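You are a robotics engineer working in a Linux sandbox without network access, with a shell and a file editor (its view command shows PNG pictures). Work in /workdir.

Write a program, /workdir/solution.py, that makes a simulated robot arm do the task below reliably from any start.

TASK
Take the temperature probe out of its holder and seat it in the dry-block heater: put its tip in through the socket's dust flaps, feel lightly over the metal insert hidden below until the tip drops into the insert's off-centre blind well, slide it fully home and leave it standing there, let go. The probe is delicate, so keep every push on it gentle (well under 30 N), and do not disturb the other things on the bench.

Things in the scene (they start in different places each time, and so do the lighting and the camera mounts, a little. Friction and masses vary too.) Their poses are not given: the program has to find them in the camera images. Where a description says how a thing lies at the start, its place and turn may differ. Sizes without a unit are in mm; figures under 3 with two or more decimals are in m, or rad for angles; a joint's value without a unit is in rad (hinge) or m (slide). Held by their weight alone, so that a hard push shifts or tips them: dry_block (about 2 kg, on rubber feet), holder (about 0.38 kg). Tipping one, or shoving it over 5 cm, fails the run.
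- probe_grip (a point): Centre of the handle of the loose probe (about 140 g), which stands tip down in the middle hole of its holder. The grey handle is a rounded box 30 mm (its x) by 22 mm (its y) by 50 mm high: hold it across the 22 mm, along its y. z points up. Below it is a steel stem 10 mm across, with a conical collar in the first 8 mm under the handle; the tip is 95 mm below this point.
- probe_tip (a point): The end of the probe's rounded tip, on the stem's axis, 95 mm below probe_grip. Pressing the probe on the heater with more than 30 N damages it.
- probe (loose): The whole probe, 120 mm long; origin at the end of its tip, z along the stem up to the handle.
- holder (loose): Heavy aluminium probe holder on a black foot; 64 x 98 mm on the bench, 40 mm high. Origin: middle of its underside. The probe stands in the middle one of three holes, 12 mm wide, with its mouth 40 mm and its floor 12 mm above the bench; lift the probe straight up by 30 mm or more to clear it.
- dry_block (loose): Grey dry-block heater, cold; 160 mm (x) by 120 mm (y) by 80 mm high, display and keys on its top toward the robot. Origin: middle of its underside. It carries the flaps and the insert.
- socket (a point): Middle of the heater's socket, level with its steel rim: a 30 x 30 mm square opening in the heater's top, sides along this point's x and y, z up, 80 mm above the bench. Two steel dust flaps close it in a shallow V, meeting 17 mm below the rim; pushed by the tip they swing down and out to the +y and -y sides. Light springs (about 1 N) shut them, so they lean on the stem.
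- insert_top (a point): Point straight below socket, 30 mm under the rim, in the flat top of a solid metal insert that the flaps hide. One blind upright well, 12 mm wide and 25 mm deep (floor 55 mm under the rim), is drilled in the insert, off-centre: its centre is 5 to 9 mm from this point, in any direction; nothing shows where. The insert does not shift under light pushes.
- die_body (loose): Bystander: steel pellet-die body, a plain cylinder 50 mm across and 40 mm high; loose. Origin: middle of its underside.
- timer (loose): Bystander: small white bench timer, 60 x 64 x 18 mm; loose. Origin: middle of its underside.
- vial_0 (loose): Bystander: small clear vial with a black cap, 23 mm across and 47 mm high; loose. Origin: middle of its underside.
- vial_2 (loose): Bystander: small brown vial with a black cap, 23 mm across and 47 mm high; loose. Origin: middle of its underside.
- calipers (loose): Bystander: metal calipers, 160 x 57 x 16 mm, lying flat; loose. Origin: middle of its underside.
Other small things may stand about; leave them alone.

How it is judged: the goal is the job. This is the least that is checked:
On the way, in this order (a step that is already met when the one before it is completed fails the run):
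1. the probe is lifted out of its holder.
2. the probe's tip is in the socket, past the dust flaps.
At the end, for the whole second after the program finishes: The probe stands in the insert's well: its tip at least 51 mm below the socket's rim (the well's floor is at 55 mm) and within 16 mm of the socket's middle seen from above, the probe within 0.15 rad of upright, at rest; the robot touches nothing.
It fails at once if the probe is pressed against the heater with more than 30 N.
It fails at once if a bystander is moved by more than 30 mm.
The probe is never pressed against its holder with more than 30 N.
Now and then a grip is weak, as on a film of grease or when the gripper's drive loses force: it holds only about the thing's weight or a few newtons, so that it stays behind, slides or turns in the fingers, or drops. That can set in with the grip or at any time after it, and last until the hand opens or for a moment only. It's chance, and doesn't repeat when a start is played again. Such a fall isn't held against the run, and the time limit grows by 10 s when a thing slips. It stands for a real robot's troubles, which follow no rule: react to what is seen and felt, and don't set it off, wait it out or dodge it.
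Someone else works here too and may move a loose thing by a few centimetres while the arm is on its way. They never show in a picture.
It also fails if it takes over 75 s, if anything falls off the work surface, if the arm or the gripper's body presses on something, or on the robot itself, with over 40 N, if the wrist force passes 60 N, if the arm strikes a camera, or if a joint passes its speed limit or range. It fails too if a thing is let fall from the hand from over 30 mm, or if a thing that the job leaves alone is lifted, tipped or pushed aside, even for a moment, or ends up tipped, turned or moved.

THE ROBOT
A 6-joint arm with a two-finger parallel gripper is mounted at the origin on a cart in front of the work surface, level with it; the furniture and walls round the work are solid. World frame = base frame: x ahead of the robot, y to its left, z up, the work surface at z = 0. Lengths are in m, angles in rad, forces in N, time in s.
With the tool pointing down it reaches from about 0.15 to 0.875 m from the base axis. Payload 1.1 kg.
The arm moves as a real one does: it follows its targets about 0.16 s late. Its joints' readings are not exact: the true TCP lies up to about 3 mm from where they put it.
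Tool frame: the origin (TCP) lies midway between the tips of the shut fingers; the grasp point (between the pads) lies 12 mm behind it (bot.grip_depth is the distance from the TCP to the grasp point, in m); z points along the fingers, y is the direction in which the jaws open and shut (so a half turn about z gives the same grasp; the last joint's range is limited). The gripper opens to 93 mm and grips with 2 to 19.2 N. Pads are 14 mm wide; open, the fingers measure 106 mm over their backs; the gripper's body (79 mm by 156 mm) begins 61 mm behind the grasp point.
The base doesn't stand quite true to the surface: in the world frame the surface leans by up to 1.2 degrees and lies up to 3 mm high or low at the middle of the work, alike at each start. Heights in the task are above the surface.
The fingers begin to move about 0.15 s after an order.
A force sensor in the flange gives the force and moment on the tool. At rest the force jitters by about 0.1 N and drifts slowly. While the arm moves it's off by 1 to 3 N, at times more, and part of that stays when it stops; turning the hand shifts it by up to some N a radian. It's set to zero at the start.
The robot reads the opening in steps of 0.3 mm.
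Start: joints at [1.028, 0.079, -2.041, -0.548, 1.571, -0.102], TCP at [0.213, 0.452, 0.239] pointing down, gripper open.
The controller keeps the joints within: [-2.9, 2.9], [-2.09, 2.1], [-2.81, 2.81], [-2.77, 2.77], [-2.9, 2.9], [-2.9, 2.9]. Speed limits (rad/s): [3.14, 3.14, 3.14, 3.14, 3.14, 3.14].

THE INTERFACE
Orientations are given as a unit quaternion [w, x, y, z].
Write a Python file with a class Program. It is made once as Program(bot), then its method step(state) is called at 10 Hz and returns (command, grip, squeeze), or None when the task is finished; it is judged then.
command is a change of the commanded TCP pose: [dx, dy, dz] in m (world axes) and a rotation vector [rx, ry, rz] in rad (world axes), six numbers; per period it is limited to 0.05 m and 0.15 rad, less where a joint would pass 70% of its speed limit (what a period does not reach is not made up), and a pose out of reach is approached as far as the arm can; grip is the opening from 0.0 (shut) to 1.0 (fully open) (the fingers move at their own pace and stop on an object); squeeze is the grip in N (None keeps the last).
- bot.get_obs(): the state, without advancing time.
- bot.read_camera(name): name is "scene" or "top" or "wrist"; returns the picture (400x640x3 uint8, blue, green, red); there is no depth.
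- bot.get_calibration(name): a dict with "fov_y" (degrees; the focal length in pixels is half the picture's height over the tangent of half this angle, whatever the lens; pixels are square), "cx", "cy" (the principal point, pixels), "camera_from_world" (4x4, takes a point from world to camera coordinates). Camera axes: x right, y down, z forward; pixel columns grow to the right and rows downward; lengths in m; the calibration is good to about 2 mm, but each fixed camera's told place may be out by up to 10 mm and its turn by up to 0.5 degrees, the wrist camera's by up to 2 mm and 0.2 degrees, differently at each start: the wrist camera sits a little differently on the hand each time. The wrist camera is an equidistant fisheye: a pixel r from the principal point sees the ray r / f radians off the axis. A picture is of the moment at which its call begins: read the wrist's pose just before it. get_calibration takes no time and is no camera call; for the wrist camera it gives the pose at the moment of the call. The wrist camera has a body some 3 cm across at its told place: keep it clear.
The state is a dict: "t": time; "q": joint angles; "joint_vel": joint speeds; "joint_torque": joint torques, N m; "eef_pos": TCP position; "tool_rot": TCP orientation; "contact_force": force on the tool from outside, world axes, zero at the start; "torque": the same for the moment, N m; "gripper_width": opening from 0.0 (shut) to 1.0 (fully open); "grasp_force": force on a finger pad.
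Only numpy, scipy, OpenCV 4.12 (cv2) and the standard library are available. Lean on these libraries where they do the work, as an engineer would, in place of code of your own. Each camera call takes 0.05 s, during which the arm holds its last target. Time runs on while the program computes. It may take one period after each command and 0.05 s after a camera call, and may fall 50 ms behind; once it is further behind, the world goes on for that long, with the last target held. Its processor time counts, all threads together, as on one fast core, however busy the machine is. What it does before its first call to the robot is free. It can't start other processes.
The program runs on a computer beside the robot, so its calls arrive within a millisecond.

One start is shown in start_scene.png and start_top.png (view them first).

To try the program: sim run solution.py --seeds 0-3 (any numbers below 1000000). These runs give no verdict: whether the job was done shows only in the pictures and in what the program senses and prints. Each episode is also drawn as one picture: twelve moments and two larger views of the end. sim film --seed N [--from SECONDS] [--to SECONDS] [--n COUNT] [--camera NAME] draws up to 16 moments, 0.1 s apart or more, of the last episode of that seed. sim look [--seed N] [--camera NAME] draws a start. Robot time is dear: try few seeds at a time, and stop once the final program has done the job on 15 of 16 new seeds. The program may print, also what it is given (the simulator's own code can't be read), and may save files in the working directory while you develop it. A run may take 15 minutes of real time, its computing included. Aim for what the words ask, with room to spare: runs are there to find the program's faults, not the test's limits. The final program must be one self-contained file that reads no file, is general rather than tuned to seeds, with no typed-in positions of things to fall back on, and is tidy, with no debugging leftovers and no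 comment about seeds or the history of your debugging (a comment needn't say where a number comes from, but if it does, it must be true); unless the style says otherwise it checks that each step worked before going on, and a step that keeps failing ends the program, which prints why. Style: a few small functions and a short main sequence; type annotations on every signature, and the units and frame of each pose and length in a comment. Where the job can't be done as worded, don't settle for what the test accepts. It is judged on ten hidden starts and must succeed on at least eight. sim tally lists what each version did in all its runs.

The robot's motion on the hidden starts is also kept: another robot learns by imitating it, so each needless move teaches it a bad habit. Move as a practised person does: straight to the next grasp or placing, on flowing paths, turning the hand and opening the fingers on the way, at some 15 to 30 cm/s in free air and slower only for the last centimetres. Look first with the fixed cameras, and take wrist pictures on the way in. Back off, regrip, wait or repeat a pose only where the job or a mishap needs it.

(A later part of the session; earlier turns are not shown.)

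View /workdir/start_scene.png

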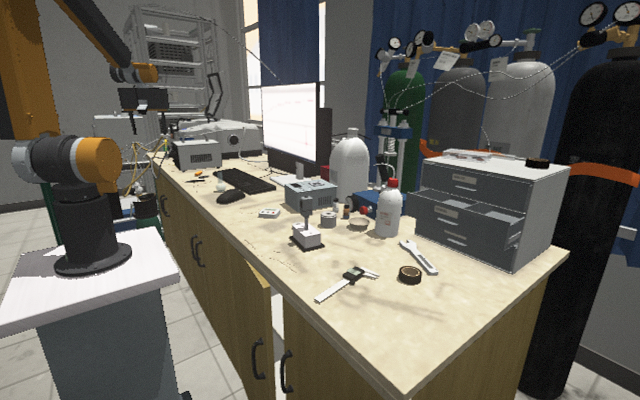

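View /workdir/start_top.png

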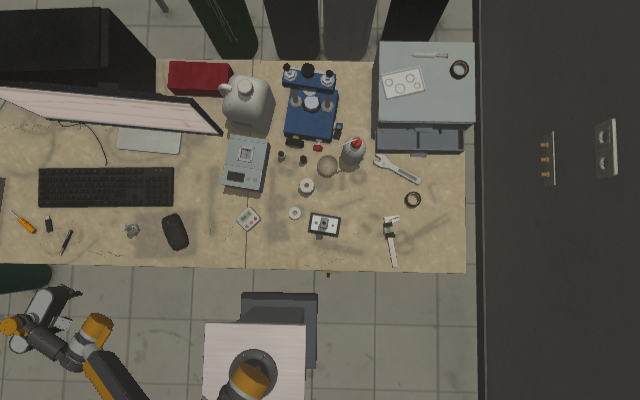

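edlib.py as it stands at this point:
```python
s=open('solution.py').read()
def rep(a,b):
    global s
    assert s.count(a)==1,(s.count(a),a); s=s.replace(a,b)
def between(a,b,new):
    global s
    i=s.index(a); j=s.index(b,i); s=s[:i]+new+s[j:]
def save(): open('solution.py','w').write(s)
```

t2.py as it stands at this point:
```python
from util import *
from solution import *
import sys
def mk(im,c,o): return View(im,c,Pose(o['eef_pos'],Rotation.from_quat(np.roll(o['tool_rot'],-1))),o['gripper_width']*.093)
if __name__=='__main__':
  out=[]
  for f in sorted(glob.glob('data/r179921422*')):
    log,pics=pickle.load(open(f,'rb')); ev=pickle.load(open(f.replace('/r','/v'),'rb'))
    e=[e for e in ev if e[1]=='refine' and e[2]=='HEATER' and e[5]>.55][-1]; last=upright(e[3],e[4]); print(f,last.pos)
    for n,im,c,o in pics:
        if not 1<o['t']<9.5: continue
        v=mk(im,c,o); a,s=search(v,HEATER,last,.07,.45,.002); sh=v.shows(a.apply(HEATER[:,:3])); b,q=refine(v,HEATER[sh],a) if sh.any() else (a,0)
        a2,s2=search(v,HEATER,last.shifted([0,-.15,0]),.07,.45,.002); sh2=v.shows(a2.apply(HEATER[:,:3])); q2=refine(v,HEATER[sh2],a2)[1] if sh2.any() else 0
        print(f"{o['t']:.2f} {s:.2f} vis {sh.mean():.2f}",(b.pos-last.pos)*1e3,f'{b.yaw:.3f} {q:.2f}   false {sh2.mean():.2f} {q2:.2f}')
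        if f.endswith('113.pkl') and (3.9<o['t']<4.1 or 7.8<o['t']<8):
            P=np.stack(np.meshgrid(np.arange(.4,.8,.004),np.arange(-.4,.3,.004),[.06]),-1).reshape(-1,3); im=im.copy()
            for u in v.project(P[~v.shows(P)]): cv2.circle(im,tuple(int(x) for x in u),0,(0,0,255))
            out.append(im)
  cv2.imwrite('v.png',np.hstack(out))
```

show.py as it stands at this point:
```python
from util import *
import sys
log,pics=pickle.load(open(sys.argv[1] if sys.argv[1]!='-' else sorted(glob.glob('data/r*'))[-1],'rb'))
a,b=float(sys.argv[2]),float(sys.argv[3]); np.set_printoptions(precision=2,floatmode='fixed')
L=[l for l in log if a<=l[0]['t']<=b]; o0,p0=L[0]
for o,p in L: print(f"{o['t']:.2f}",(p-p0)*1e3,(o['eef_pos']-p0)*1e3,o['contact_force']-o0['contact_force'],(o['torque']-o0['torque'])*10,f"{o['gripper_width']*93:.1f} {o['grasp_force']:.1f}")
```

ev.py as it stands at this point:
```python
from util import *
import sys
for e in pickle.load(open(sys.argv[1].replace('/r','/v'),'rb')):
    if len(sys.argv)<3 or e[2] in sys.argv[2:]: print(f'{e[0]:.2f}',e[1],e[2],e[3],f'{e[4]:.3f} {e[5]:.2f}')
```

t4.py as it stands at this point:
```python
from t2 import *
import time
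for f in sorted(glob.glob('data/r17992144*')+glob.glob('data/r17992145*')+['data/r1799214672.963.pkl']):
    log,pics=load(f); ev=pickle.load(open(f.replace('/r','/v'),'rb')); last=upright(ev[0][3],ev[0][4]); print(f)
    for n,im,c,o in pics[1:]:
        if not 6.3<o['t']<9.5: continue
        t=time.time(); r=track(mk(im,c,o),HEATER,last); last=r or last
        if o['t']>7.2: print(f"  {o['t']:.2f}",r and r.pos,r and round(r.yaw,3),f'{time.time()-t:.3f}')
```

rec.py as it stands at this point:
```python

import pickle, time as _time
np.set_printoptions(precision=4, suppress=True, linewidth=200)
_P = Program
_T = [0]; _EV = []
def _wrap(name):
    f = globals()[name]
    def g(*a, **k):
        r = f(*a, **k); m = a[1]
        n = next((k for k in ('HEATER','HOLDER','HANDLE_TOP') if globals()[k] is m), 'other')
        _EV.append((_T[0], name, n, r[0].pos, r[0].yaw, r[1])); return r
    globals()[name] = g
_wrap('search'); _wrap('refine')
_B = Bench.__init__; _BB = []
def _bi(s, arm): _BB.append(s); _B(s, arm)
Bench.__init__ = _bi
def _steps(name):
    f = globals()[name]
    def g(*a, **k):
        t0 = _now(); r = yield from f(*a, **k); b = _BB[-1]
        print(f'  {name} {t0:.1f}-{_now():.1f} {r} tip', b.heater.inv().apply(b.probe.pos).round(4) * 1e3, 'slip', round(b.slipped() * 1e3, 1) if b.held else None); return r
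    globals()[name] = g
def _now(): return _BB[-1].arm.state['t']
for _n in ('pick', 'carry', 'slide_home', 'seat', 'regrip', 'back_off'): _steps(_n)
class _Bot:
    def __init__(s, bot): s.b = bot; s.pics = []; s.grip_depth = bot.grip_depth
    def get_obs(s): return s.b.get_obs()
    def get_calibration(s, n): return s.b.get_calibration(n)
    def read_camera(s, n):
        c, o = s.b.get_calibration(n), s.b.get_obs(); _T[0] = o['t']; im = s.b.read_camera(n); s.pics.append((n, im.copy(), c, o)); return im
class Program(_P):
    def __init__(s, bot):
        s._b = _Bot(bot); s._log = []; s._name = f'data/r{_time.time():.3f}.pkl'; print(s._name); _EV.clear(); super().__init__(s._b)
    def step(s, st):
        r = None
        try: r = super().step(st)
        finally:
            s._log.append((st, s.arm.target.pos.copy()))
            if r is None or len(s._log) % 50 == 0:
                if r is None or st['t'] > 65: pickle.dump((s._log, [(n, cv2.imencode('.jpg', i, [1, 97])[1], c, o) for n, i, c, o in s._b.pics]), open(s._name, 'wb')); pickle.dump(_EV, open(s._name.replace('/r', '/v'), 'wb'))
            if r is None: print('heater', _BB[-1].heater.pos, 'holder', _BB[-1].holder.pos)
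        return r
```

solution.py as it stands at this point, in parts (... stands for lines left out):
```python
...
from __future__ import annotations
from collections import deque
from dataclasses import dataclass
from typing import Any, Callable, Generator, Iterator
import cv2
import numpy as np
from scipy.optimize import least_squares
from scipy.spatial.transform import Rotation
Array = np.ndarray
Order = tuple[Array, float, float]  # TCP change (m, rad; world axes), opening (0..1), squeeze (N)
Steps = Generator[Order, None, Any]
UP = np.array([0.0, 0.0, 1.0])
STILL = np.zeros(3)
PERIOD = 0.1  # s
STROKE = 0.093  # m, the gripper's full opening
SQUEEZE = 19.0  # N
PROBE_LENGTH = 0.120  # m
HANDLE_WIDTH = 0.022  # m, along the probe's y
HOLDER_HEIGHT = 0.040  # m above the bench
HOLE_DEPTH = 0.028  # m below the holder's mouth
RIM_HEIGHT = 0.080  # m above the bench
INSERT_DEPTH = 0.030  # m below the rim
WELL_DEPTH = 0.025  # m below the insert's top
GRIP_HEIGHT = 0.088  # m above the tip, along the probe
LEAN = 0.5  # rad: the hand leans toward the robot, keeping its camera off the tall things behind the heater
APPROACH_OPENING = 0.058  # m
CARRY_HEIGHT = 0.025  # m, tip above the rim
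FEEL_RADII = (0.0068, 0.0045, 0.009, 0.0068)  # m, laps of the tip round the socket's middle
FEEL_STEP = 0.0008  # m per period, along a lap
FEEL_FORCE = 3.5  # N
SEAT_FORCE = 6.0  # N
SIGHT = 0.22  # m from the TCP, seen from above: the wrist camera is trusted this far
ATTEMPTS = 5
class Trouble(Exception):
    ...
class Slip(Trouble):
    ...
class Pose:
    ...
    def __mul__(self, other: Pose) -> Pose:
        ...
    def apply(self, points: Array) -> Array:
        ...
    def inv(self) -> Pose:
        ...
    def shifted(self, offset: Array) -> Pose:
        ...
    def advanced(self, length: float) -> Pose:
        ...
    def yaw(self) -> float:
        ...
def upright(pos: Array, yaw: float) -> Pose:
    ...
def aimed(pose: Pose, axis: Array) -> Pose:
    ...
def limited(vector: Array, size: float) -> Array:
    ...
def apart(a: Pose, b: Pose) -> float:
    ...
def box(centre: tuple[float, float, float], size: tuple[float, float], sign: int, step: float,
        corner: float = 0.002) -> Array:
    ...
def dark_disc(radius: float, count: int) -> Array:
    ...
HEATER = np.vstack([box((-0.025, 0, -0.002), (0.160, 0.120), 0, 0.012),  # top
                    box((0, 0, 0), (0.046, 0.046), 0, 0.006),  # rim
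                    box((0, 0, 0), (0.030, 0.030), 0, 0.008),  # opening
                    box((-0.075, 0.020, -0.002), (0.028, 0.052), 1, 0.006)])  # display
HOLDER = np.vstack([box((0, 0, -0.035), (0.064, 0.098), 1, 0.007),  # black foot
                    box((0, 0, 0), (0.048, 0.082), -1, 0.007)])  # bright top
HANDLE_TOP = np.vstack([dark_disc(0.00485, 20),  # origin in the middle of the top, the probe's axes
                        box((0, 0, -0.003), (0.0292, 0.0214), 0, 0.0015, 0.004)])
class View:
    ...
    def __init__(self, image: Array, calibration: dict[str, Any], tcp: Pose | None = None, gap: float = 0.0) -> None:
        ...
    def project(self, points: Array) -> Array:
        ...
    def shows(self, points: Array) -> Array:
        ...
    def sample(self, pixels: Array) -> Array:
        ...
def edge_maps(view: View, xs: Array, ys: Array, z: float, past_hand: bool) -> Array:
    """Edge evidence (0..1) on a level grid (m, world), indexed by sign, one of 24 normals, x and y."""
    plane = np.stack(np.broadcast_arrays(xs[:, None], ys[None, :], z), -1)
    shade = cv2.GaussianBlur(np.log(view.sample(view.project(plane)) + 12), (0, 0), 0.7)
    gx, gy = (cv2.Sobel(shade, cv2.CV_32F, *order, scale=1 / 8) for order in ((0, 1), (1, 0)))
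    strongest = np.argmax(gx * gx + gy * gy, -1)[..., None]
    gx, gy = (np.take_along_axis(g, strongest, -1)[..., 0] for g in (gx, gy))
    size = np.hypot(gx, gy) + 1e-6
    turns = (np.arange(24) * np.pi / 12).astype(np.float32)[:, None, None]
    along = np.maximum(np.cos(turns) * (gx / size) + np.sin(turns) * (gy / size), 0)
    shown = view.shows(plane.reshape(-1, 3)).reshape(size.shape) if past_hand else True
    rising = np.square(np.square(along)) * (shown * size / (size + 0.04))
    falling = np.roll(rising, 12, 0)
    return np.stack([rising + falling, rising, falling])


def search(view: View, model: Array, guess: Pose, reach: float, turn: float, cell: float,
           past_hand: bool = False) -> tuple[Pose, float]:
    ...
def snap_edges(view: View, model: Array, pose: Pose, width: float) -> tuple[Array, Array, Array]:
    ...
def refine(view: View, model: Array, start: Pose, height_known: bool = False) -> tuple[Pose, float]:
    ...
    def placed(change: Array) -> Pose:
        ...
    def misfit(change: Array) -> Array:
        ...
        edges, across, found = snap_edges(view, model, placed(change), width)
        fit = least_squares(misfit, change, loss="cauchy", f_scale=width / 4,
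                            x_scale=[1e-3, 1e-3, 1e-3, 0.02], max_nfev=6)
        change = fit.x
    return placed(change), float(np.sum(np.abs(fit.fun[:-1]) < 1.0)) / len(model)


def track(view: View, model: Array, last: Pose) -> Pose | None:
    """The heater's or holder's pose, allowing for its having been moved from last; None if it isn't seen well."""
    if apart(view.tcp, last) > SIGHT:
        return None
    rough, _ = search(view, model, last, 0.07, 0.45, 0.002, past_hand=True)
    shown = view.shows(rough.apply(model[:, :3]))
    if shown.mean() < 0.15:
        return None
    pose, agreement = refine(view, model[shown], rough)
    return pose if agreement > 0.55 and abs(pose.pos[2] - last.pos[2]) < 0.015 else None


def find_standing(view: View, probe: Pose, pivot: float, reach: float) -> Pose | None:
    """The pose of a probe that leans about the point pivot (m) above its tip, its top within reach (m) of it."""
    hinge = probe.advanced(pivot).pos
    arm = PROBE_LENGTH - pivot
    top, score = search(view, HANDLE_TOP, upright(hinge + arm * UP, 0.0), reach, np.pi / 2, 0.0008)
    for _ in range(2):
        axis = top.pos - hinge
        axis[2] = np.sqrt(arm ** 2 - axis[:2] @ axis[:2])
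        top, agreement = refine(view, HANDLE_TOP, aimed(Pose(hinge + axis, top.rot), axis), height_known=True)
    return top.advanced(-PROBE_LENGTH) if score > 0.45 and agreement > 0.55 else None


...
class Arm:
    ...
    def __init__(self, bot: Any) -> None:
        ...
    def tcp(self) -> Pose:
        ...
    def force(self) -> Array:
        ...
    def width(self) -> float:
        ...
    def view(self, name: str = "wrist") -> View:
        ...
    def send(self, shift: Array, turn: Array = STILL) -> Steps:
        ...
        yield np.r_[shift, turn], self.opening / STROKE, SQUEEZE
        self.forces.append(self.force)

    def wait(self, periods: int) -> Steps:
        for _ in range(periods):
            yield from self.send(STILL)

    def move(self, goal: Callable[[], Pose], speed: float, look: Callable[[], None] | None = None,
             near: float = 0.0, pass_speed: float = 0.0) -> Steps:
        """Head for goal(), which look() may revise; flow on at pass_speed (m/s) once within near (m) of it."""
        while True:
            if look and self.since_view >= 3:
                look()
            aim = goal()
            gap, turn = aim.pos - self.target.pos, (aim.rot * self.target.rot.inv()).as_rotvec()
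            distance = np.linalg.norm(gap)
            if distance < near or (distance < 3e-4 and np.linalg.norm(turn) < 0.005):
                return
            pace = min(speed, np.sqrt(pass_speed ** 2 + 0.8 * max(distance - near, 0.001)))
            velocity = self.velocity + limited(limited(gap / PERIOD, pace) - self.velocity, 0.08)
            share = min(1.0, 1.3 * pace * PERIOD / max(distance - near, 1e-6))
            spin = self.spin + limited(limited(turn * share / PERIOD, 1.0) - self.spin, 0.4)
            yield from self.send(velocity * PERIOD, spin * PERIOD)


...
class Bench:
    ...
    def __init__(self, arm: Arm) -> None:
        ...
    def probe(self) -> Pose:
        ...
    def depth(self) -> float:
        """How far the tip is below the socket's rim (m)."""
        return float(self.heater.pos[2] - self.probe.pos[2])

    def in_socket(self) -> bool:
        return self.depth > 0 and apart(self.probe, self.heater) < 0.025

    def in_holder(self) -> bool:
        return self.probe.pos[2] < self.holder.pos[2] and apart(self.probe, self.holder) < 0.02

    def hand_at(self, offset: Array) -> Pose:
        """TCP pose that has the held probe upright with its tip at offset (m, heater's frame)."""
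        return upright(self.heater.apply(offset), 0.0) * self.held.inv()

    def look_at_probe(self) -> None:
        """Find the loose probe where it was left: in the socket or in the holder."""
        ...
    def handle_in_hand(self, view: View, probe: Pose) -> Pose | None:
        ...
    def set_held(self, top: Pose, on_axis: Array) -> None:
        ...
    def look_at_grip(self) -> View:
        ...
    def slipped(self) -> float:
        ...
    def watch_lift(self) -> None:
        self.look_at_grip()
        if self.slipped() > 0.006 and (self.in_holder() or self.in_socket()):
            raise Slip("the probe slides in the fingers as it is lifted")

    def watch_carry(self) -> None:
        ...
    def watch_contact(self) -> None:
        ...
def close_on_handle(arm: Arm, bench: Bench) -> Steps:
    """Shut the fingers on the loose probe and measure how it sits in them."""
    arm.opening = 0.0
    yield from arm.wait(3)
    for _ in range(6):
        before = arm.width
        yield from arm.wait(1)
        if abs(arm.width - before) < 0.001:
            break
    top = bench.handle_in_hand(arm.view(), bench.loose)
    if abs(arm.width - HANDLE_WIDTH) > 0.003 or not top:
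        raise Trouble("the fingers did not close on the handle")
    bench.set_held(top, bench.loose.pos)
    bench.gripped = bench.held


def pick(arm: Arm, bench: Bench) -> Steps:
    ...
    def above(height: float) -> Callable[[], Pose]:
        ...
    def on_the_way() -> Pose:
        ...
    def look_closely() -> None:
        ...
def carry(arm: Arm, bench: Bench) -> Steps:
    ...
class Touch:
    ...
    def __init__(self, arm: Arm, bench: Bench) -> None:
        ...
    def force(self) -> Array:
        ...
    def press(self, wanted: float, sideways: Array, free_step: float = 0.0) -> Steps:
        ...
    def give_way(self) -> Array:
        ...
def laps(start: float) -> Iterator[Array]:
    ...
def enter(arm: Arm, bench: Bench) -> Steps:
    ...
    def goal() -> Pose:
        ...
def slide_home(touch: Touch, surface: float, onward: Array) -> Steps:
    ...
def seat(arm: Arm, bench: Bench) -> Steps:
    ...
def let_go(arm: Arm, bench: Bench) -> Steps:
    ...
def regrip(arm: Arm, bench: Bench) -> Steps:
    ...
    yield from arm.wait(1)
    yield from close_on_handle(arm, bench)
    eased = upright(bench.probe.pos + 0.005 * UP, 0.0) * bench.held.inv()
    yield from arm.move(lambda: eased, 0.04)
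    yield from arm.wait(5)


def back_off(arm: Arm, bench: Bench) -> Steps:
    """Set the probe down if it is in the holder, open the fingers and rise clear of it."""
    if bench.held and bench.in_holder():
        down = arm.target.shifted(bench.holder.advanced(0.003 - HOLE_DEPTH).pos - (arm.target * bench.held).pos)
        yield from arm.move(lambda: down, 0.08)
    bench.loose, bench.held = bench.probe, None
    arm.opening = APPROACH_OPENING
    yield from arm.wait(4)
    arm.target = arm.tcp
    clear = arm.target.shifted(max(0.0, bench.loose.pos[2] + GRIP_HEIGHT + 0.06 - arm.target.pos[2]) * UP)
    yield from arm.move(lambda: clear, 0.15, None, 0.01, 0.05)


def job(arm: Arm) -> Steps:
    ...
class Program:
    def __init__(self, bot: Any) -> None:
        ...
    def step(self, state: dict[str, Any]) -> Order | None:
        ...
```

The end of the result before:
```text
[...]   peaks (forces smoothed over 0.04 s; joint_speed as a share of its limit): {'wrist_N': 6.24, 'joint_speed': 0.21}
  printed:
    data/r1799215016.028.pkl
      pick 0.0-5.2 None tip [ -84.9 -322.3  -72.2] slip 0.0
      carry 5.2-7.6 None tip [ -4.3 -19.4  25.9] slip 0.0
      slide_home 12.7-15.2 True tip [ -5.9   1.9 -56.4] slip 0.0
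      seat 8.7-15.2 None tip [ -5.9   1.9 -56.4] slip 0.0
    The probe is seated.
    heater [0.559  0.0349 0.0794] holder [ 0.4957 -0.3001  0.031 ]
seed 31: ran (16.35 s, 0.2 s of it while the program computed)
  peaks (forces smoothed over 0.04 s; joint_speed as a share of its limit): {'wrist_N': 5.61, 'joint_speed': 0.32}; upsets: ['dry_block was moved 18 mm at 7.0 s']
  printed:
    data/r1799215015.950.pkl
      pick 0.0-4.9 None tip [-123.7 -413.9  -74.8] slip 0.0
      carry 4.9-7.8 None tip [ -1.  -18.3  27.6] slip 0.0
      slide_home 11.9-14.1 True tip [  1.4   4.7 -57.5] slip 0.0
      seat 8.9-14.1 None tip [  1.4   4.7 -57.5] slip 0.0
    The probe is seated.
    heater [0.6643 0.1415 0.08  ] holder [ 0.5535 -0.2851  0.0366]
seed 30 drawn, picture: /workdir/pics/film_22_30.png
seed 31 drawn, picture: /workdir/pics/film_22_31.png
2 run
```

```bash
cd /workdir; python3 - <<'E'
from edlib import *
rep('''    shown = view.shows(plane.reshape(-1, 3)).reshape(size.shape) if past_hand else True
    rising = np.square(np.square(along)) * (shown * size / (size + 0.04))
    falling = np.roll(rising, 12, 0)
    return np.stack([rising + falling, rising, falling])
''','''    rising = np.square(np.square(along)) * (size / (size + 0.04))
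    falling = np.roll(rising, 12, 0)
    maps = np.stack([rising + falling, rising, falling])
    if past_hand:  # hidden places speak neither for nor against an edge
        maps = np.where(view.shows(plane.reshape(-1, 3)).reshape(size.shape), maps, np.float32(0.3))
    return maps
''')
between('    rough, _ = search(view, model, last, 0.07','def find_standing','''    best, best_agreement = None, 0.6
    for start in (last, search(view, model, last, 0.07, 0.45, 0.002, past_hand=True)[0]):
        shown = view.shows(start.apply(model[:, :3]))
        if shown.mean() > 0.15:
            pose, agreement = refine(view, model[shown], start)
            if agreement > best_agreement and abs(pose.pos[2] - last.pos[2]) < 0.012:
                best, best_agreement = pose, agreement
    return best


''')
save()
E
cat > t4.py <<'E'
from t2 import *
import time
np.set_printoptions(precision=1)
for f in sorted(glob.glob('data/r17992144*')+glob.glob('data/r17992145*')+glob.glob('data/r17992150*')+['data/r1799214672.963.pkl']):
    log,pics=load(f); ev=pickle.load(open(f.replace('/r','/v'),'rb')); last=upright(ev[0][3],ev[0][4]); print(f); S=[]
    for n,im,c,o in pics[1:]:
        if not o['t']<9.5: continue
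        v=mk(im,c,o); t=time.time(); r=track(v,HEATER,last); t=time.time()-t; last=r or last
        if apart(v.tcp,last)<.06:
            # could a displaced belief be recovered from this view?
            e=[track(v,HEATER,last.shifted(np.array(d))) for d in ([.03,0,0],[0,.02,0],[-.02,-.03,0])]
            S.append(f"  {o['t']:.2f} {r and r.pos*1e3} {[x and round(apart(x,last)*1e3,1) for x in e]} {t:.3f}")
    print('\n'.join(S))
E
python3 t4.py
```

```text
data/r1799214481.126.pkl
  8.05 [573.3  96.1  78.3] [0.0, 0.0, 0.0] 0.053
  8.40 [573.5  95.6  77.4] [0.1, 0.1, 0.1] 0.049
  8.75 [573.3  95.6  77.4] [0.0, 0.0, 0.0] 0.048
  9.10 [573.5  95.4  77. ] [0.0, 0.0, 0.0] 0.047
data/r1799214533.972.pkl
  7.40 [687.2  98.5  78.8] [0.0, 0.0, 0.0] 0.052
  7.75 [686.2  97.1  77.7] [0.0, 0.0, 0.0] 0.050
  8.10 [686.2  96.7  77.1] [None, None, None] 0.051
  8.45 [686.3  96.4  76.6] [29.8, 29.8, 29.8] 0.052
  8.90 [686.1  96.2  77.5] [29.8, 29.8, 29.8] 0.052
  9.35 [686.   96.3  77.6] [None, None, None] 0.053
data/r1799214533.973.pkl
  7.46 [460.6  70.3  80. ] [0.0, 0.0, 0.0] 0.047
  7.81 [460.3  70.5  78.5] [0.0, 0.0, 0.0] 0.045
  8.16 [460.3  70.2  78.3] [0.0, 0.0, 0.0] 0.043
  8.51 [460.3  70.1  78.3] [0.0, 0.0, 0.0] 0.043
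  8.96 [460.1  69.9  78.5] [0.0, 0.0, 0.0] 0.042
  9.41 [460.1  69.8  78.3] [0.0, 0.0, 0.0] 0.044
data/r1799214533.990.pkl
  6.76 [660.3 111.   79. ] [0.0, 0.0, 0.0] 0.052
  7.11 [660.3 111.3  77.7] [0.1, 0.1, 0.1] 0.049
  7.46 [660.  111.   77.4] [0.0, 0.0, 0.0] 0.050
  7.81 [660.  110.9  77.6] [0.0, 0.0, 0.0] 0.050
  8.26 [659.9 110.8  77.5] [0.0, 0.0, 0.0] 0.048
  8.71 [659.9 110.7  77.2] [0.0, 0.0, 0.0] 0.047
  9.16 [659.9 110.7  77.3] [0.0, 0.0, 0.0] 0.045
data/r1799214534.066.pkl
  8.10 [669.3 117.6  79.8] [0.1, 0.1, 0.1] 0.049
  8.45 [669.3 117.7  79.9] [0.0, 0.0, 0.0] 0.045
  8.80 [669.4 117.6  79.4] [0.1, 0.1, 0.1] 0.049
  9.15 [669.5 117.5  79.1] [0.0, 0.0, 0.0] 0.048
data/r1799214579.346.pkl
  2.20 [555.8  31.4  79.6] [0.0, 0.0, 0.0] 0.050
  6.50 [555.8  31.5  79.4] [0.0, 0.0, 0.0] 0.047
  6.85 [555.6  31.4  79.1] [0.0, 0.0, 0.0] 0.047
  7.20 [555.6  31.2  78.9] [0.0, 0.0, 0.0] 0.046
  7.55 [555.5  31.1  79.1] [0.0, 0.0, 0.0] 0.043
  8.00 [555.7  31.   78.8] [0.0, 0.0, 0.0] 0.045
  8.45 [555.6  31.   78.7] [0.0, 0.0, 0.0] 0.042
  8.90 [555.6  31.   78.9] [0.0, 0.0, 0.0] 0.043
  9.35 [555.6  31.   78.7] [0.0, 0.0, 0.0] 0.043
data/r1799214672.963.pkl
  7.88 [664.3 141.5  80. ] [0.1, 0.1, 0.1] 0.046
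  8.22 [663.6 141.8  80. ] [0.0, 0.0, 0.0] 0.048
  8.57 [663.9 141.6  78.4] [0.0, 0.0, 0.0] 0.046
  8.93 [663.8 141.3  79.2] [0.1, 0.1, 0.1] 0.048
  9.28 [663.8 141.1  79.2] [0.0, 0.0, 0.0] 0.047
data/r1799215015.950.pkl
  7.70 [664.3 141.5  80.2] [0.1, 0.1, 0.1] 0.049
  8.05 [664.1 141.9  79.6] [0.0, 0.0, 0.0] 0.047
  8.40 [663.5 141.9  80.1] [0.1, 0.1, 0.1] 0.048
  8.75 [663.3 141.3  79.1] [0.0, 0.0, 0.0] 0.048
  9.20 [663.3 141.1  78.8] [0.0, 0.0, 0.0] 0.044
data/r1799215016.028.pkl
  7.61 [558.6  33.3  79.1] [0.1, 0.1, 0.1] 0.048
  7.96 [558.4  32.4  76.5] [0.0, 0.0, 0.0] 0.048
  8.31 [558.5  32.3  76.1] [0.0, 0.0, 0.0] 0.044
  8.66 [558.4  32.   76.1] [0.0, 0.0, 0.0] 0.044
  9.11 [558.2  31.9  76.4] [0.0, 0.0, 0.0] 0.044
```

```bash
cd /workdir; python3 - <<'E'
from edlib import *
between('def track(','def find_standing','''def track(view: View, model: Array, last: Pose) -> Pose | None:
    """The heater's or holder's pose, allowing for its having been moved from last; None if it isn't seen well."""
    def fit(start: Pose) -> tuple[Pose, float]:
        shown = view.shows(start.apply(model[:, :3]))
        pose, agreement = refine(view, model[shown], start) if shown.mean() > 0.15 else (start, 0.0)
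        return pose, agreement if abs(pose.pos[2] - last.pos[2]) < 0.012 else 0.0

    if apart(view.tcp, last) > SIGHT:
        return None
    pose, agreement = fit(last)
    if agreement < 0.8:
        rival, rival_agreement = fit(search(view, model, last, 0.07, 0.45, 0.002, past_hand=True)[0])
        if rival_agreement > agreement + (0.1 if apart(rival, pose) > 0.005 else 0.0):
            pose, agreement = rival, rival_agreement
    return pose if agreement > 0.6 else None


''')
rep('''        if self.slipped() > 0.006 and (self.in_holder() or self.in_socket()):''','''        if self.slipped() > 0.006:''')
between('    def in_holder','    def hand_at','')
rep('''    if abs(arm.width - HANDLE_WIDTH) > 0.003 or not top:
        raise Trouble("the fingers did not close on the handle")
    bench.set_held(top, bench.loose.pos)''','''    if abs(arm.width - HANDLE_WIDTH) > (0.005 if top else 0.001):
        raise Trouble("the fingers did not close on the handle")
    bench.set_held(top or bench.loose.advanced(PROBE_LENGTH), bench.loose.pos)''')
between('def back_off','class Program','''def put_back(arm: Arm, bench: Bench) -> Steps:
    """Lower a probe that slid during the lift into its hole again, and give it up once it is well inside."""
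    rest = arm.force  # N
    floor = bench.holder.advanced(0.004 - HOLE_DEPTH).pos  # m, where the tip is to stop
    down = -bench.loose.rot.apply(UP)
    while (arm.target * bench.held).pos[2] > floor[2] and np.linalg.norm(arm.force - rest) < 3.0:
        yield from arm.send(0.0015 * down)
        if arm.since_view >= 3:
            bench.look_at_grip()
    yield from arm.halt()
    if bench.probe.pos[2] < bench.holder.pos[2] - 0.008:
        bench.loose, bench.held = bench.probe, None
    else:
        bench.gripped = bench.held


def back_off(arm: Arm, bench: Bench) -> Steps:
    """Open the fingers and rise clear of the loose probe."""
    arm.opening = APPROACH_OPENING
    yield from arm.wait(3)
    arm.target = arm.tcp
    clear = arm.target.shifted(np.clip(bench.loose.pos[2] + GRIP_HEIGHT + 0.06 - arm.target.pos[2], 0, 0.06) * UP)
    yield from arm.move(lambda: clear, 0.15, None, 0.01, 0.05)


def recover(arm: Arm, bench: Bench, trouble: Trouble) -> Steps:
    """Come to rest after a mishap; end with a sound hold on the probe, or with the open hand clear of it."""
    if bench.held and bench.in_socket():
        yield from arm.halt()
    yield from arm.wait(3)
    if isinstance(trouble, Slip):
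        bench.look_at_grip()
        yield from (regrip if bench.in_socket() else put_back)(arm, bench)
    if not bench.held:
        yield from back_off(arm, bench)


def job(arm: Arm) -> Steps:
    """The main sequence; after a mishap it goes on from wherever the probe then is."""
    bench = Bench(arm)
    trouble = None
    for _ in range(ATTEMPTS):
        try:
            if trouble:
                yield from recover(arm, bench, trouble)
            if not bench.held:
                yield from pick(arm, bench)
            if not (isinstance(trouble, Slip) and bench.in_socket()):
                yield from carry(arm, bench)
                yield from enter(arm, bench)
            yield from seat(arm, bench)
            yield from let_go(arm, bench)
            print("The probe is seated.")
            return
        except Trouble as error:
            trouble = error
            print(f"At {arm.state['t']:.1f} s: {trouble}.")
    raise Trouble(f"{ATTEMPTS} attempts failed, the last because {trouble}")


''')
rep('''    def move(self''','''    def halt(self) -> Steps:
        """Take back whatever part of the ordered shift the arm has not made, which ends a push."""
        yield from self.send(limited(self.tcp.pos - self.target.pos, 0.02))

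    def move(self''')
save()
E
sed -i "s/'regrip', 'back_off')/'regrip', 'put_back', 'back_off')/" rec.py
cat > mk.sh <<'E'
(cat solution.py rec.py; echo "$2"; cat fault.py) > $1
E
sh mk.sh f1.py "MODE='weak'; WHEN=lambda b: True"; sh mk.sh f2.py "MODE='loose'; SPAN=.4; GAP=23; WHEN=lambda b: True"
sim run f1.py --seeds 30-32 | grep -v drawn; sim run f2.py --seeds 32 | grep -v drawn
```

```text
seed 30: ran (37.17 s, 0.37 s of it while the program computed)
  peaks (forces smoothed over 0.04 s; joint_speed as a share of its limit): {'wrist_N': 8.59, 'joint_speed': 0.21}
  printed:
    data/r1799215140.598.pkl
      pick 0.0-5.3 None tip [ -82.1 -323.2  -71.5] slip 0.0
       fault on 5.2583
      carry 5.3-7.7 None tip [ -3.8 -18.2  28. ] slip 0.0
      slide_home 10.5-12.1 False tip [  4.5   3.9 -29.5] slip 0.0
      slide_home 12.5-13.9 False tip [  2.4   7.7 -28.6] slip 4.0
    At 14.6 s: the probe gives way in the fingers.
      regrip 15.1-16.8 None tip [  1.4   5.8 -23.7] slip 0.0
      slide_home 19.8-21.1 False tip [ -6.7   2.5 -30. ] slip 0.0
      slide_home 24.4-25.7 False tip [  2.8  -1.9 -28.1] slip 3.0
      slide_home 32.4-34.8 True tip [-10.5   2.8 -53. ] slip 3.0
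      seat 16.8-34.8 None tip [-10.5   2.8 -53. ] slip 3.0
    The probe is seated.
    heater [0.5584 0.032  0.076 ] holder [ 0.4957 -0.3     0.0313]
seed 31: ran (20.87 s, 0.22 s of it while the program computed)
  peaks (forces smoothed over 0.04 s; joint_speed as a share of its limit): {'wrist_N': 5.26, 'joint_speed': 0.33}; upsets: ['dry_block was moved 18 mm at 7.2 s']
  printed:
    data/r1799215140.555.pkl
      pick 0.0-5.1 None tip [-123.7 -413.8  -74.6] slip 0.0
       fault on 5.0667
      carry 5.1-8.0 None tip [ -1.4 -18.1  28.9] slip 5.2
    At 12.1 s: the probe gives way in the fingers.
      regrip 12.5-14.2 None tip [  3.1   5.6 -25.5] slip 0.0
      slide_home 16.4-18.6 True tip [ -0.7   8.1 -55.7] slip 0.0
      seat 14.2-18.6 None tip [ -0.7   8.1 -55.7] slip 0.0
    The probe is seated.
    heater [0.6634 0.1412 0.079 ] holder [ 0.5534 -0.2848  0.0373]
seed 32: ran (15.71 s, 0.31 s of it while the program computed)
  peaks (forces smoothed over 0.04 s; joint_speed as a share of its limit): {'wrist_N': 4.04, 'joint_speed': 0.26}
  printed:
    data/r1799215140.554.pkl
      pick 0.0-5.2 None tip [ -30.7 -393.8  -73.4] slip 0.0
       fault on 5.1583
      carry 5.2-7.9 None tip [ -1.4 -25.3  25. ] slip 0.0
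      slide_home 11.2-13.4 True tip [  7.2   3.7 -56.1] slip 0.0
      seat 9.0-13.4 None tip [  7.2   3.7 -56.1] slip 0.0
    The probe is seated.
    heater [0.5161 0.0604 0.0779] holder [ 0.4488 -0.3141  0.0373]
3 run
seed 32: stopped at 10.99 s: the arm or the gripper's body pressed on something with over 40 N (arm forearm on water_jug_c3) (10.99 s, 0.51 s of it while the program computed)
  peaks (forces smoothed over 0.04 s; joint_speed as a share of its limit): {'wrist_N': 7.42, 'joint_speed': 0.41}
  printed:
    data/r1799215260.984.pkl
      pick 0.0-5.5 None tip [ -30.9 -394.4  -73.5] slip 0.0
       fault on 5.4667
    At 5.8 s: the probe slides in the fingers as it is lifted.
      put_back 6.2-6.8 None tip [  -7.7 -408.8  166.5] slip 0.0
      carry 6.8-10.0 None tip [114.1 -26.7 123.5] slip 0.0
    heater [0.5093 0.0565 0.0756] holder [ 0.4486 -0.3145  0.0375]
1 run
```

```bash
cd /workdir; python3 show.py data/r1799215140.598.pkl 16.7 22.3; python3 show.py data/r1799215140.598.pkl 9.2 15; python3 ev.py data/r1799215140.598.pkl HANDLE_TOP | awk '$1>8 && $1<18'
```

```text
16.71 [0.00 0.00 0.00] [0.07 0.19 0.37] [0.00 0.00 0.00] [0.00 0.00 0.00] 21.9 18.8
16.81 [ 0.00  0.00 -0.60] [0.07 0.17 0.37] [-0.03  0.05  0.05] [-0.03  0.03  0.01] 21.9 18.8
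16.91 [ 0.00  0.00 -1.15] [0.08 0.17 0.38] [-0.16  0.16  0.26] [ 0.12  0.09 -0.06] 21.9 18.8
17.06 [ 0.00  0.00 -1.78] [0.10 0.16 0.40] [-0.15  0.12 -0.09] [0.19 0.30 0.03] 21.9 18.8
17.16 [ 0.00  0.00 -2.31] [0.26 0.16 0.55] [-0.13 -0.02  0.31] [ 0.15  0.16 -0.07] 21.9 18.8
17.26 [ 0.00  0.00 -2.86] [ 0.23  0.16 -0.24] [-0.31 -0.08  0.38] [ 0.09  0.09 -0.01] 21.9 18.8
17.36 [ 0.00  0.00 -3.36] [ 0.14  0.15 -1.19] [-0.20  0.05  0.81] [ 0.16  0.08 -0.03] 21.9 18.8
17.51 [ 0.00  0.00 -4.03] [ 0.09  0.13 -2.22] [0.06 0.29 0.04] [-0.01  0.11 -0.08] 21.9 18.8
17.61 [ 0.00  0.00 -4.48] [ 0.07  0.14 -2.69] [ 0.16 -0.19  0.86] [ 0.12  0.15 -0.15] 21.9 18.8
17.71 [ 0.00  0.00 -5.01] [ 0.08  0.15 -3.28] [-0.19  0.05  0.92] [ 0.14  0.08 -0.18] 21.9 18.8
17.81 [ 0.00  0.00 -5.56] [ 0.06  0.14 -3.87] [-0.41  0.01  0.88] [-0.02  0.15 -0.01] 21.9 18.8
17.96 [ 0.00  0.00 -6.13] [ 0.03  0.14 -4.58] [-0.15 -0.17  0.69] [-0.03  0.19 -0.25] 21.9 18.8
18.06 [ 0.00  0.00 -6.62] [ 0.13  0.13 -4.85] [-0.16 -0.43  1.06] [-0.04  0.18 -0.13] 21.9 18.8
18.16 [ 0.00  0.00 -6.99] [ 0.39  0.13 -5.02] [-0.59 -0.11  2.00] [-0.10 -0.16 -0.20] 21.9 18.8
18.26 [ 0.96  0.72 -6.88] [ 0.62  0.13 -5.16] [-0.59 -0.55  3.21] [-0.19 -0.58 -0.21] 21.9 18.8
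18.41 [ 0.30  0.99 -6.54] [ 0.89  0.12 -5.30] [-1.24 -0.43  5.30] [-0.38 -1.36 -0.18] 21.9 18.8
18.51 [-0.50  1.07 -6.49] [ 1.33  0.36 -5.30] [-1.17 -0.93  5.18] [-1.35 -1.47 -0.40] 21.9 18.8
18.61 [-1.29  1.07 -6.24] [ 1.34  0.57 -5.34] [-1.06 -1.28  6.22] [-2.51 -2.46 -0.91] 21.9 18.8
18.71 [-2.09  0.97 -5.98] [ 1.25  0.74 -5.40] [-0.76 -1.27  6.97] [-2.65 -3.63 -0.91] 21.9 18.8
18.86 [-2.86  0.77 -5.95] [ 0.47  0.83 -5.42] [ 0.67 -1.10  6.22] [-2.07 -6.61 -0.77] 21.9 18.8
18.96 [-3.61  0.49 -5.78] [-0.45  0.98 -5.42] [ 1.00 -0.77  6.49] [-1.05 -7.12 -0.25] 21.9 18.8
19.06 [-4.32  0.12 -5.74] [-1.67  1.08 -5.41] [ 0.86 -1.15  5.87] [-0.92 -7.11 -0.24] 21.9 18.8
19.16 [-4.98 -0.33 -5.69] [-2.79  1.18 -5.40] [ 1.25 -0.56  5.59] [-0.86 -6.90 -0.35] 21.9 18.8
19.31 [-5.59 -0.85 -5.58] [-4.01  1.25 -5.40] [ 1.20 -0.84  5.66] [-0.82 -6.93 -0.34] 21.9 18.8
19.41 [-6.13 -1.44 -5.50] [-4.60  0.99 -5.39] [ 1.39 -0.13  5.54] [ 0.26 -6.93  0.03] 21.9 18.8
19.51 [-6.59 -2.09 -5.38] [-5.27  0.40 -5.38] [1.51 0.74 5.72] [ 1.16 -6.68  0.31] 21.9 18.7
19.61 [-6.98 -2.79 -5.31] [-5.93 -0.27 -5.40] [1.01 0.85 5.55] [ 1.96 -5.73  0.53] 21.9 18.7
19.76 [-7.19 -2.95 -5.44] [-7.32 -1.33 -6.03] [-1.06  1.01  5.00] [ 2.41 -0.83  0.70] 21.9 18.7
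19.86 [-7.42 -3.08 -5.68] [-7.55 -1.81 -6.00] [-1.19  1.14  3.94] [ 3.24 -0.27  0.95] 21.9 18.7
19.96 [-7.68 -3.18 -5.86] [-7.73 -2.29 -6.00] [-1.29  1.33  3.52] [3.18 0.21 1.01] 21.9 18.7
20.06 [-7.94 -3.25 -6.07] [-7.80 -2.60 -5.91] [-1.27  1.48  3.08] [3.07 0.56 0.93] 21.9 18.7
20.21 [-8.15 -3.39 -6.30] [-7.89 -2.89 -5.81] [-1.03  1.13  2.68] [2.70 0.67 0.74] 21.9 18.7
20.31 [-8.35 -3.54 -6.49] [-7.97 -3.03 -5.77] [-1.00  1.06  2.60] [2.51 0.70 0.72] 21.9 18.7
20.41 [-8.51 -3.70 -7.06] [-8.06 -3.19 -5.69] [-0.69  1.08  2.09] [2.34 0.60 0.60] 21.9 18.7
20.51 [-8.59 -3.56 -7.60] [-8.15 -3.37 -5.64] [-0.87  1.19  1.89] [2.25 0.54 0.50] 21.9 18.7
20.66 [-8.68 -3.38 -7.69] [-8.17 -3.57 -5.64] [-1.00  1.36  2.61] [2.31 0.16 0.61] 21.9 18.7
20.76 [-8.77 -3.26 -7.46] [-8.02 -3.58 -5.80] [-1.00  0.98  5.05] [ 2.35 -0.36  0.56] 21.9 18.7
20.86 [-8.87 -3.18 -7.32] [-7.92 -3.60 -5.87] [-1.13  0.78  6.21] [ 2.25 -0.93  0.46] 21.9 18.7
20.96 [-9.00 -3.02 -7.29] [-7.94 -3.58 -5.91] [-1.25  1.18  6.36] [ 2.26 -0.98  0.48] 21.9 18.7
21.11 [-8.09 -3.80 -6.98] [-8.02 -3.59 -5.94] [-1.04  0.89  7.42] [ 2.26 -1.87  0.48] 21.9 18.7
21.21 [-7.67 -4.92 -6.82] [-8.05 -3.56 -5.97] [-1.16  1.30  7.29] [ 2.30 -1.97  0.54] 21.9 18.7
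21.31 [-7.64 -5.89 -6.42] [-8.07 -3.55 -6.03] [-0.91  1.11  8.59] [ 2.29 -2.83  0.63] 21.9 18.7
21.41 [-7.57 -6.69 -6.16] [-7.87 -3.74 -6.04] [-1.17  1.44  8.68] [ 3.54 -2.67  1.00] 21.9 18.7
21.56 [-7.41 -7.47 -5.81] [-7.61 -4.24 -6.04] [-1.64  2.73  9.26] [ 6.32 -3.09  2.03] 21.9 18.7
21.66 [-7.16 -8.23 -5.50] [-7.57 -4.64 -6.12] [-1.43  3.32  9.47] [ 6.91 -2.96  2.22] 21.9 18.8
21.76 [-6.82 -8.95 -5.35] [-7.64 -5.14 -6.11] [-1.63  3.59  8.67] [ 7.65 -2.38  2.36] 21.9 18.9
21.86 [-6.40 -9.63 -5.19] [-7.66 -5.69 -6.10] [-1.96  3.72  8.14] [ 8.46 -1.70  2.67] 21.9 19.0
22.01 [ -5.90 -10.26  -4.88] [-7.45 -6.41 -6.02] [-2.22  4.42  8.68] [ 9.39 -0.89  2.94] 21.9 19.0
22.11 [ -5.33 -10.82  -4.61] [-7.20 -6.89 -5.95] [-2.64  4.35  8.78] [ 9.61 -0.51  3.07] 21.9 19.0
22.21 [ -4.70 -11.31  -4.43] [-6.86 -7.49 -5.87] [-2.54  4.13  8.38] [ 9.47 -0.13  2.95] 21.9 19.0
9.21 [0.00 0.00 0.00] [0.10 0.65 1.97] [0.00 0.00 0.00] [0.00 0.00 0.00] 22.5 2.0
9.36 [ 0.00  0.00 -0.63] [0.08 0.66 1.15] [-0.17  0.56 -0.37] [-0.20  0.05  0.02] 22.5 2.0
9.46 [ 0.00  0.00 -1.21] [0.11 0.51 0.74] [-0.31  0.45 -0.38] [0.01 0.01 0.12] 22.5 2.0
9.56 [ 0.00  0.00 -1.80] [0.11 0.35 0.15] [-0.29 -0.27 -0.41] [-0.00  0.01  0.08] 22.5 2.0
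9.66 [ 0.00  0.00 -2.15] [ 0.27  0.24 -0.20] [-0.10  0.24  1.02] [-0.00 -0.80  0.13] 22.5 2.0
9.81 [-0.00  0.05 -2.02] [ 0.63  0.13 -0.42] [-0.22  0.20  2.44] [-0.06 -2.02  0.02] 22.2 2.0
9.91 [-0.10  0.84 -1.90] [ 0.72  0.16 -0.58] [-0.28  0.36  3.40] [ 0.23 -2.88  0.16] 22.2 2.0
10.01 [-0.30  1.62 -1.89] [ 0.74  0.18 -0.61] [-0.52  0.49  3.43] [ 0.35 -3.23  0.19] 22.2 2.0
10.11 [-0.58  2.37 -1.83] [ 0.76  0.19 -0.60] [-0.25  0.70  3.76] [ 0.38 -3.20  0.17] 22.2 2.0
10.26 [-0.95  3.08 -1.85] [ 0.66  0.74 -0.66] [-0.27  0.66  3.48] [-0.38 -2.68 -0.12] 22.2 2.0
10.36 [-1.40  3.74 -1.77] [ 0.46  1.40 -0.78] [-0.24 -0.32  3.93] [-1.30 -3.22 -0.40] 22.2 2.0
10.46 [-1.65  3.84 -1.72] [ 0.02  2.30 -1.07] [-0.37 -0.48  4.75] [-1.89 -4.55 -0.47] 22.5 2.0
10.56 [-1.90  3.93 -1.74] [-0.61  3.09 -1.48] [-0.32 -0.52  4.97] [-2.15 -4.58 -0.50] 22.7 2.0
10.71 [-2.14  4.01 -1.78] [-1.42  3.79 -1.98] [-0.31 -0.61  4.95] [-2.18 -4.67 -0.54] 23.0 2.0
10.81 [-2.38  4.05 -2.02] [-1.75  3.86 -1.98] [-0.20 -0.84  3.79] [-2.55 -4.32 -0.75] 23.0 2.0
10.91 [-2.60  4.08 -2.17] [-2.09  3.97 -1.95] [-0.05 -0.87  3.55] [-2.60 -4.01 -0.82] 23.0 2.0
11.01 [-2.81  4.11 -2.28] [-2.33  4.09 -1.95] [-0.04 -0.88  3.57] [-2.49 -4.08 -0.76] 23.0 2.0
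11.16 [-3.01  4.17 -2.42] [-2.54  4.16 -1.95] [ 0.10 -0.71  3.39] [-2.50 -4.11 -0.76] 23.0 2.0
11.26 [-2.96  4.00 -2.58] [-2.68  4.21 -1.97] [ 0.48 -0.73  3.17] [-2.51 -4.05 -0.78] 23.0 2.0
11.36 [-2.94  3.81 -2.67] [-2.83  4.25 -1.97] [ 0.25 -0.88  3.43] [-2.45 -4.05 -0.81] 23.0 2.0
11.46 [-2.94  3.67 -2.79] [-2.87  4.25 -1.96] [ 0.08 -0.60  3.42] [-2.37 -3.85 -0.73] 23.0 2.0
11.61 [-2.92  3.49 -3.00] [-2.90  4.29 -1.93] [ 0.29 -0.75  2.84] [-2.19 -3.55 -0.65] 23.0 2.0
11.71 [-2.92  3.40 -3.16] [-2.89  4.36 -1.88] [ 0.05 -0.39  2.80] [-1.98 -3.27 -0.54] 23.0 2.0
11.81 [-2.93  3.29 -3.34] [-2.88  4.42 -1.84] [-0.00 -0.42  2.62] [-1.84 -2.91 -0.56] 23.0 2.0
11.91 [-3.00  3.19 -3.38] [-2.81  4.36 -1.95] [-0.49 -0.33  3.30] [-2.03 -3.63 -0.49] 22.7 2.0
12.06 [-2.67  4.34 -3.14] [-2.72  3.79 -2.15] [-0.26 -0.84  4.73] [-2.37 -4.56 -0.59] 22.5 2.0
12.16 [-3.17  5.34 -3.12] [-2.78  3.61 -2.42] [-0.54 -0.77  4.46] [-2.24 -4.26 -0.54] 22.5 2.0
12.26 [-3.87  5.73 -2.97] [-2.78  3.60 -2.48] [-0.55 -0.78  5.00] [-2.04 -4.40 -0.58] 22.5 2.0
12.36 [-4.61  6.03 -2.93] [-2.87  4.09 -2.56] [-0.55 -0.92  4.70] [-2.41 -4.32 -0.68] 22.7 2.0
12.51 [-5.02  5.98 -2.98] [-3.26  5.23 -2.80] [-0.85 -0.37  4.74] [-2.28 -4.40 -0.49] 23.0 2.0
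12.61 [-5.37  6.02 -3.10] [-4.13  5.80 -3.44] [-0.61  0.14  4.40] [-2.06 -4.08 -0.58] 23.3 2.0
12.71 [-5.72  5.97 -3.21] [-4.87  6.04 -3.75] [-0.46 -0.49  4.12] [-2.31 -3.95 -0.66] 23.5 2.0
12.81 [-6.05  5.91 -3.43] [-5.37  6.04 -3.70] [-0.19 -0.61  3.32] [-2.50 -3.73 -0.71] 23.5 2.0
12.96 [-6.34  5.91 -3.69] [-5.91  6.10 -3.65] [ 0.01 -0.30  2.52] [-2.06 -3.23 -0.55] 23.3 2.0
13.06 [-6.63  5.92 -3.89] [-6.13  6.09 -3.63] [ 0.19 -0.23  2.31] [-1.92 -3.11 -0.66] 23.3 2.0
13.16 [-6.91  6.00 -4.11] [-6.34  6.11 -3.60] [0.07 0.13 2.07] [-1.81 -2.86 -0.53] 23.3 2.0
13.26 [-6.95  5.89 -4.33] [-6.56  6.12 -3.59] [-0.22 -0.40  1.85] [-1.72 -2.81 -0.48] 23.3 2.0
13.41 [-6.95  5.83 -4.85] [-6.83  6.12 -3.58] [ 0.01 -0.22  1.75] [-1.49 -2.57 -0.42] 23.3 2.0
13.51 [-6.96  5.78 -5.46] [-6.88  6.14 -3.52] [ 0.03 -0.15  1.12] [-1.35 -2.19 -0.39] 23.3 1.9
13.61 [-6.95  5.71 -5.97] [-6.87  6.20 -3.50] [ 0.21 -0.22  1.26] [-1.20 -1.87 -0.48] 23.0 1.9
13.71 [-6.96  5.69 -5.87] [-6.72  6.17 -3.72] [-0.11  0.04  3.19] [-1.86 -3.47 -0.58] 23.0 2.0
13.86 [-6.39  5.07 -5.64] [-6.77  6.17 -4.52] [-0.46 -0.19  4.57] [-2.15 -3.81 -0.75] 22.7 2.0
13.96 [-7.19  5.10 -5.51] [-6.85  6.15 -4.91] [-0.81 -0.02  4.95] [-2.07 -3.63 -0.68] 22.7 2.0
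14.06 [-7.98  5.03 -5.44] [-6.76  6.15 -4.94] [-0.80 -0.10  4.90] [-2.01 -3.64 -0.55] 22.7 2.0
14.16 [-8.77  4.87 -5.31] [-6.75  5.83 -4.99] [-0.84 -0.46  5.19] [-1.85 -3.69 -0.64] 22.7 2.0
14.31 [-9.16  4.65 -5.41] [-7.27  5.44 -5.41] [-0.78 -0.42  4.80] [-1.96 -3.63 -0.61] 22.5 2.0
14.41 [-9.48  4.48 -5.51] [-8.30  5.22 -6.04] [-0.27 -0.21  4.52] [-1.96 -3.54 -0.72] 22.5 2.0
14.51 [-9.75  4.31 -5.67] [-9.00  4.96 -6.02] [ 0.28 -0.27  3.93] [-1.94 -3.50 -0.82] 22.5 2.0
14.61 [-9.46  4.74 -5.98] [-9.46  4.74 -5.98] [ 0.67 -0.01  3.15] [-1.79 -3.21 -0.82] 22.5 2.0
14.76 [-9.46  4.74 -5.98] [-9.87  4.57 -5.98] [0.40 0.30 2.63] [-1.54 -2.79 -0.69] 22.5 2.0
14.86 [-9.46  4.74 -5.98] [-9.86  4.58 -5.92] [0.34 0.45 2.20] [-1.25 -2.32 -0.63] 22.2 2.0
14.96 [-9.46  4.74 -5.98] [-9.81  4.57 -5.86] [0.53 0.42 1.64] [-1.12 -1.94 -0.59] 22.2 2.0
8.06 refine HANDLE_TOP [0.5598 0.0326 0.2176] 0.028 0.96
8.41 refine HANDLE_TOP [0.5622 0.033  0.1999] 0.028 0.97
8.76 refine HANDLE_TOP [0.5643 0.033  0.1824] 0.028 0.96
9.21 refine HANDLE_TOP [0.5655 0.033  0.1711] 0.031 0.99
9.66 refine HANDLE_TOP [0.5657 0.0326 0.169 ] 0.032 0.96
10.11 refine HANDLE_TOP [0.5662 0.0325 0.1688] 0.022 0.97
10.56 refine HANDLE_TOP [0.5645 0.0364 0.1682] 0.014 1.00
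11.01 refine HANDLE_TOP [0.5625 0.0374 0.1686] -0.000 0.94
11.46 refine HANDLE_TOP [0.5618 0.0375 0.1685] 0.000 0.93
11.91 refine HANDLE_TOP [0.5619 0.0376 0.1687] 0.001 0.97
12.36 refine HANDLE_TOP [0.5618 0.0373 0.1685] 0.010 0.97
12.81 refine HANDLE_TOP [0.559  0.0397 0.1682] 0.010 0.93
13.26 refine HANDLE_TOP [0.5574 0.0395 0.168 ] -0.009 0.97
13.71 refine HANDLE_TOP [0.5571 0.0395 0.168 ] 0.002 0.94
14.16 refine HANDLE_TOP [0.557  0.0393 0.1679] 0.023 0.94
14.61 refine HANDLE_TOP [0.5539 0.0378 0.1684] -0.015 0.69
14.61 search HANDLE_TOP [0.5533 0.0376 0.166 ] 0.050 0.83
14.61 refine HANDLE_TOP [0.5536 0.0377 0.1674] -0.011 0.77
15.06 refine HANDLE_TOP [0.5528 0.0373 0.1665] -0.004 0.89
15.51 refine HANDLE_TOP [0.5581 0.0371 0.167 ] 0.010 0.89
16.06 refine HANDLE_TOP [0.5577 0.0377 0.1669] 0.028 0.94
16.91 refine HANDLE_TOP [0.5591 0.0378 0.1721] 0.031 0.99
17.36 refine HANDLE_TOP [0.5592 0.0378 0.1706] 0.031 0.99
17.81 refine HANDLE_TOP [0.5591 0.0378 0.1679] 0.029 0.99
```

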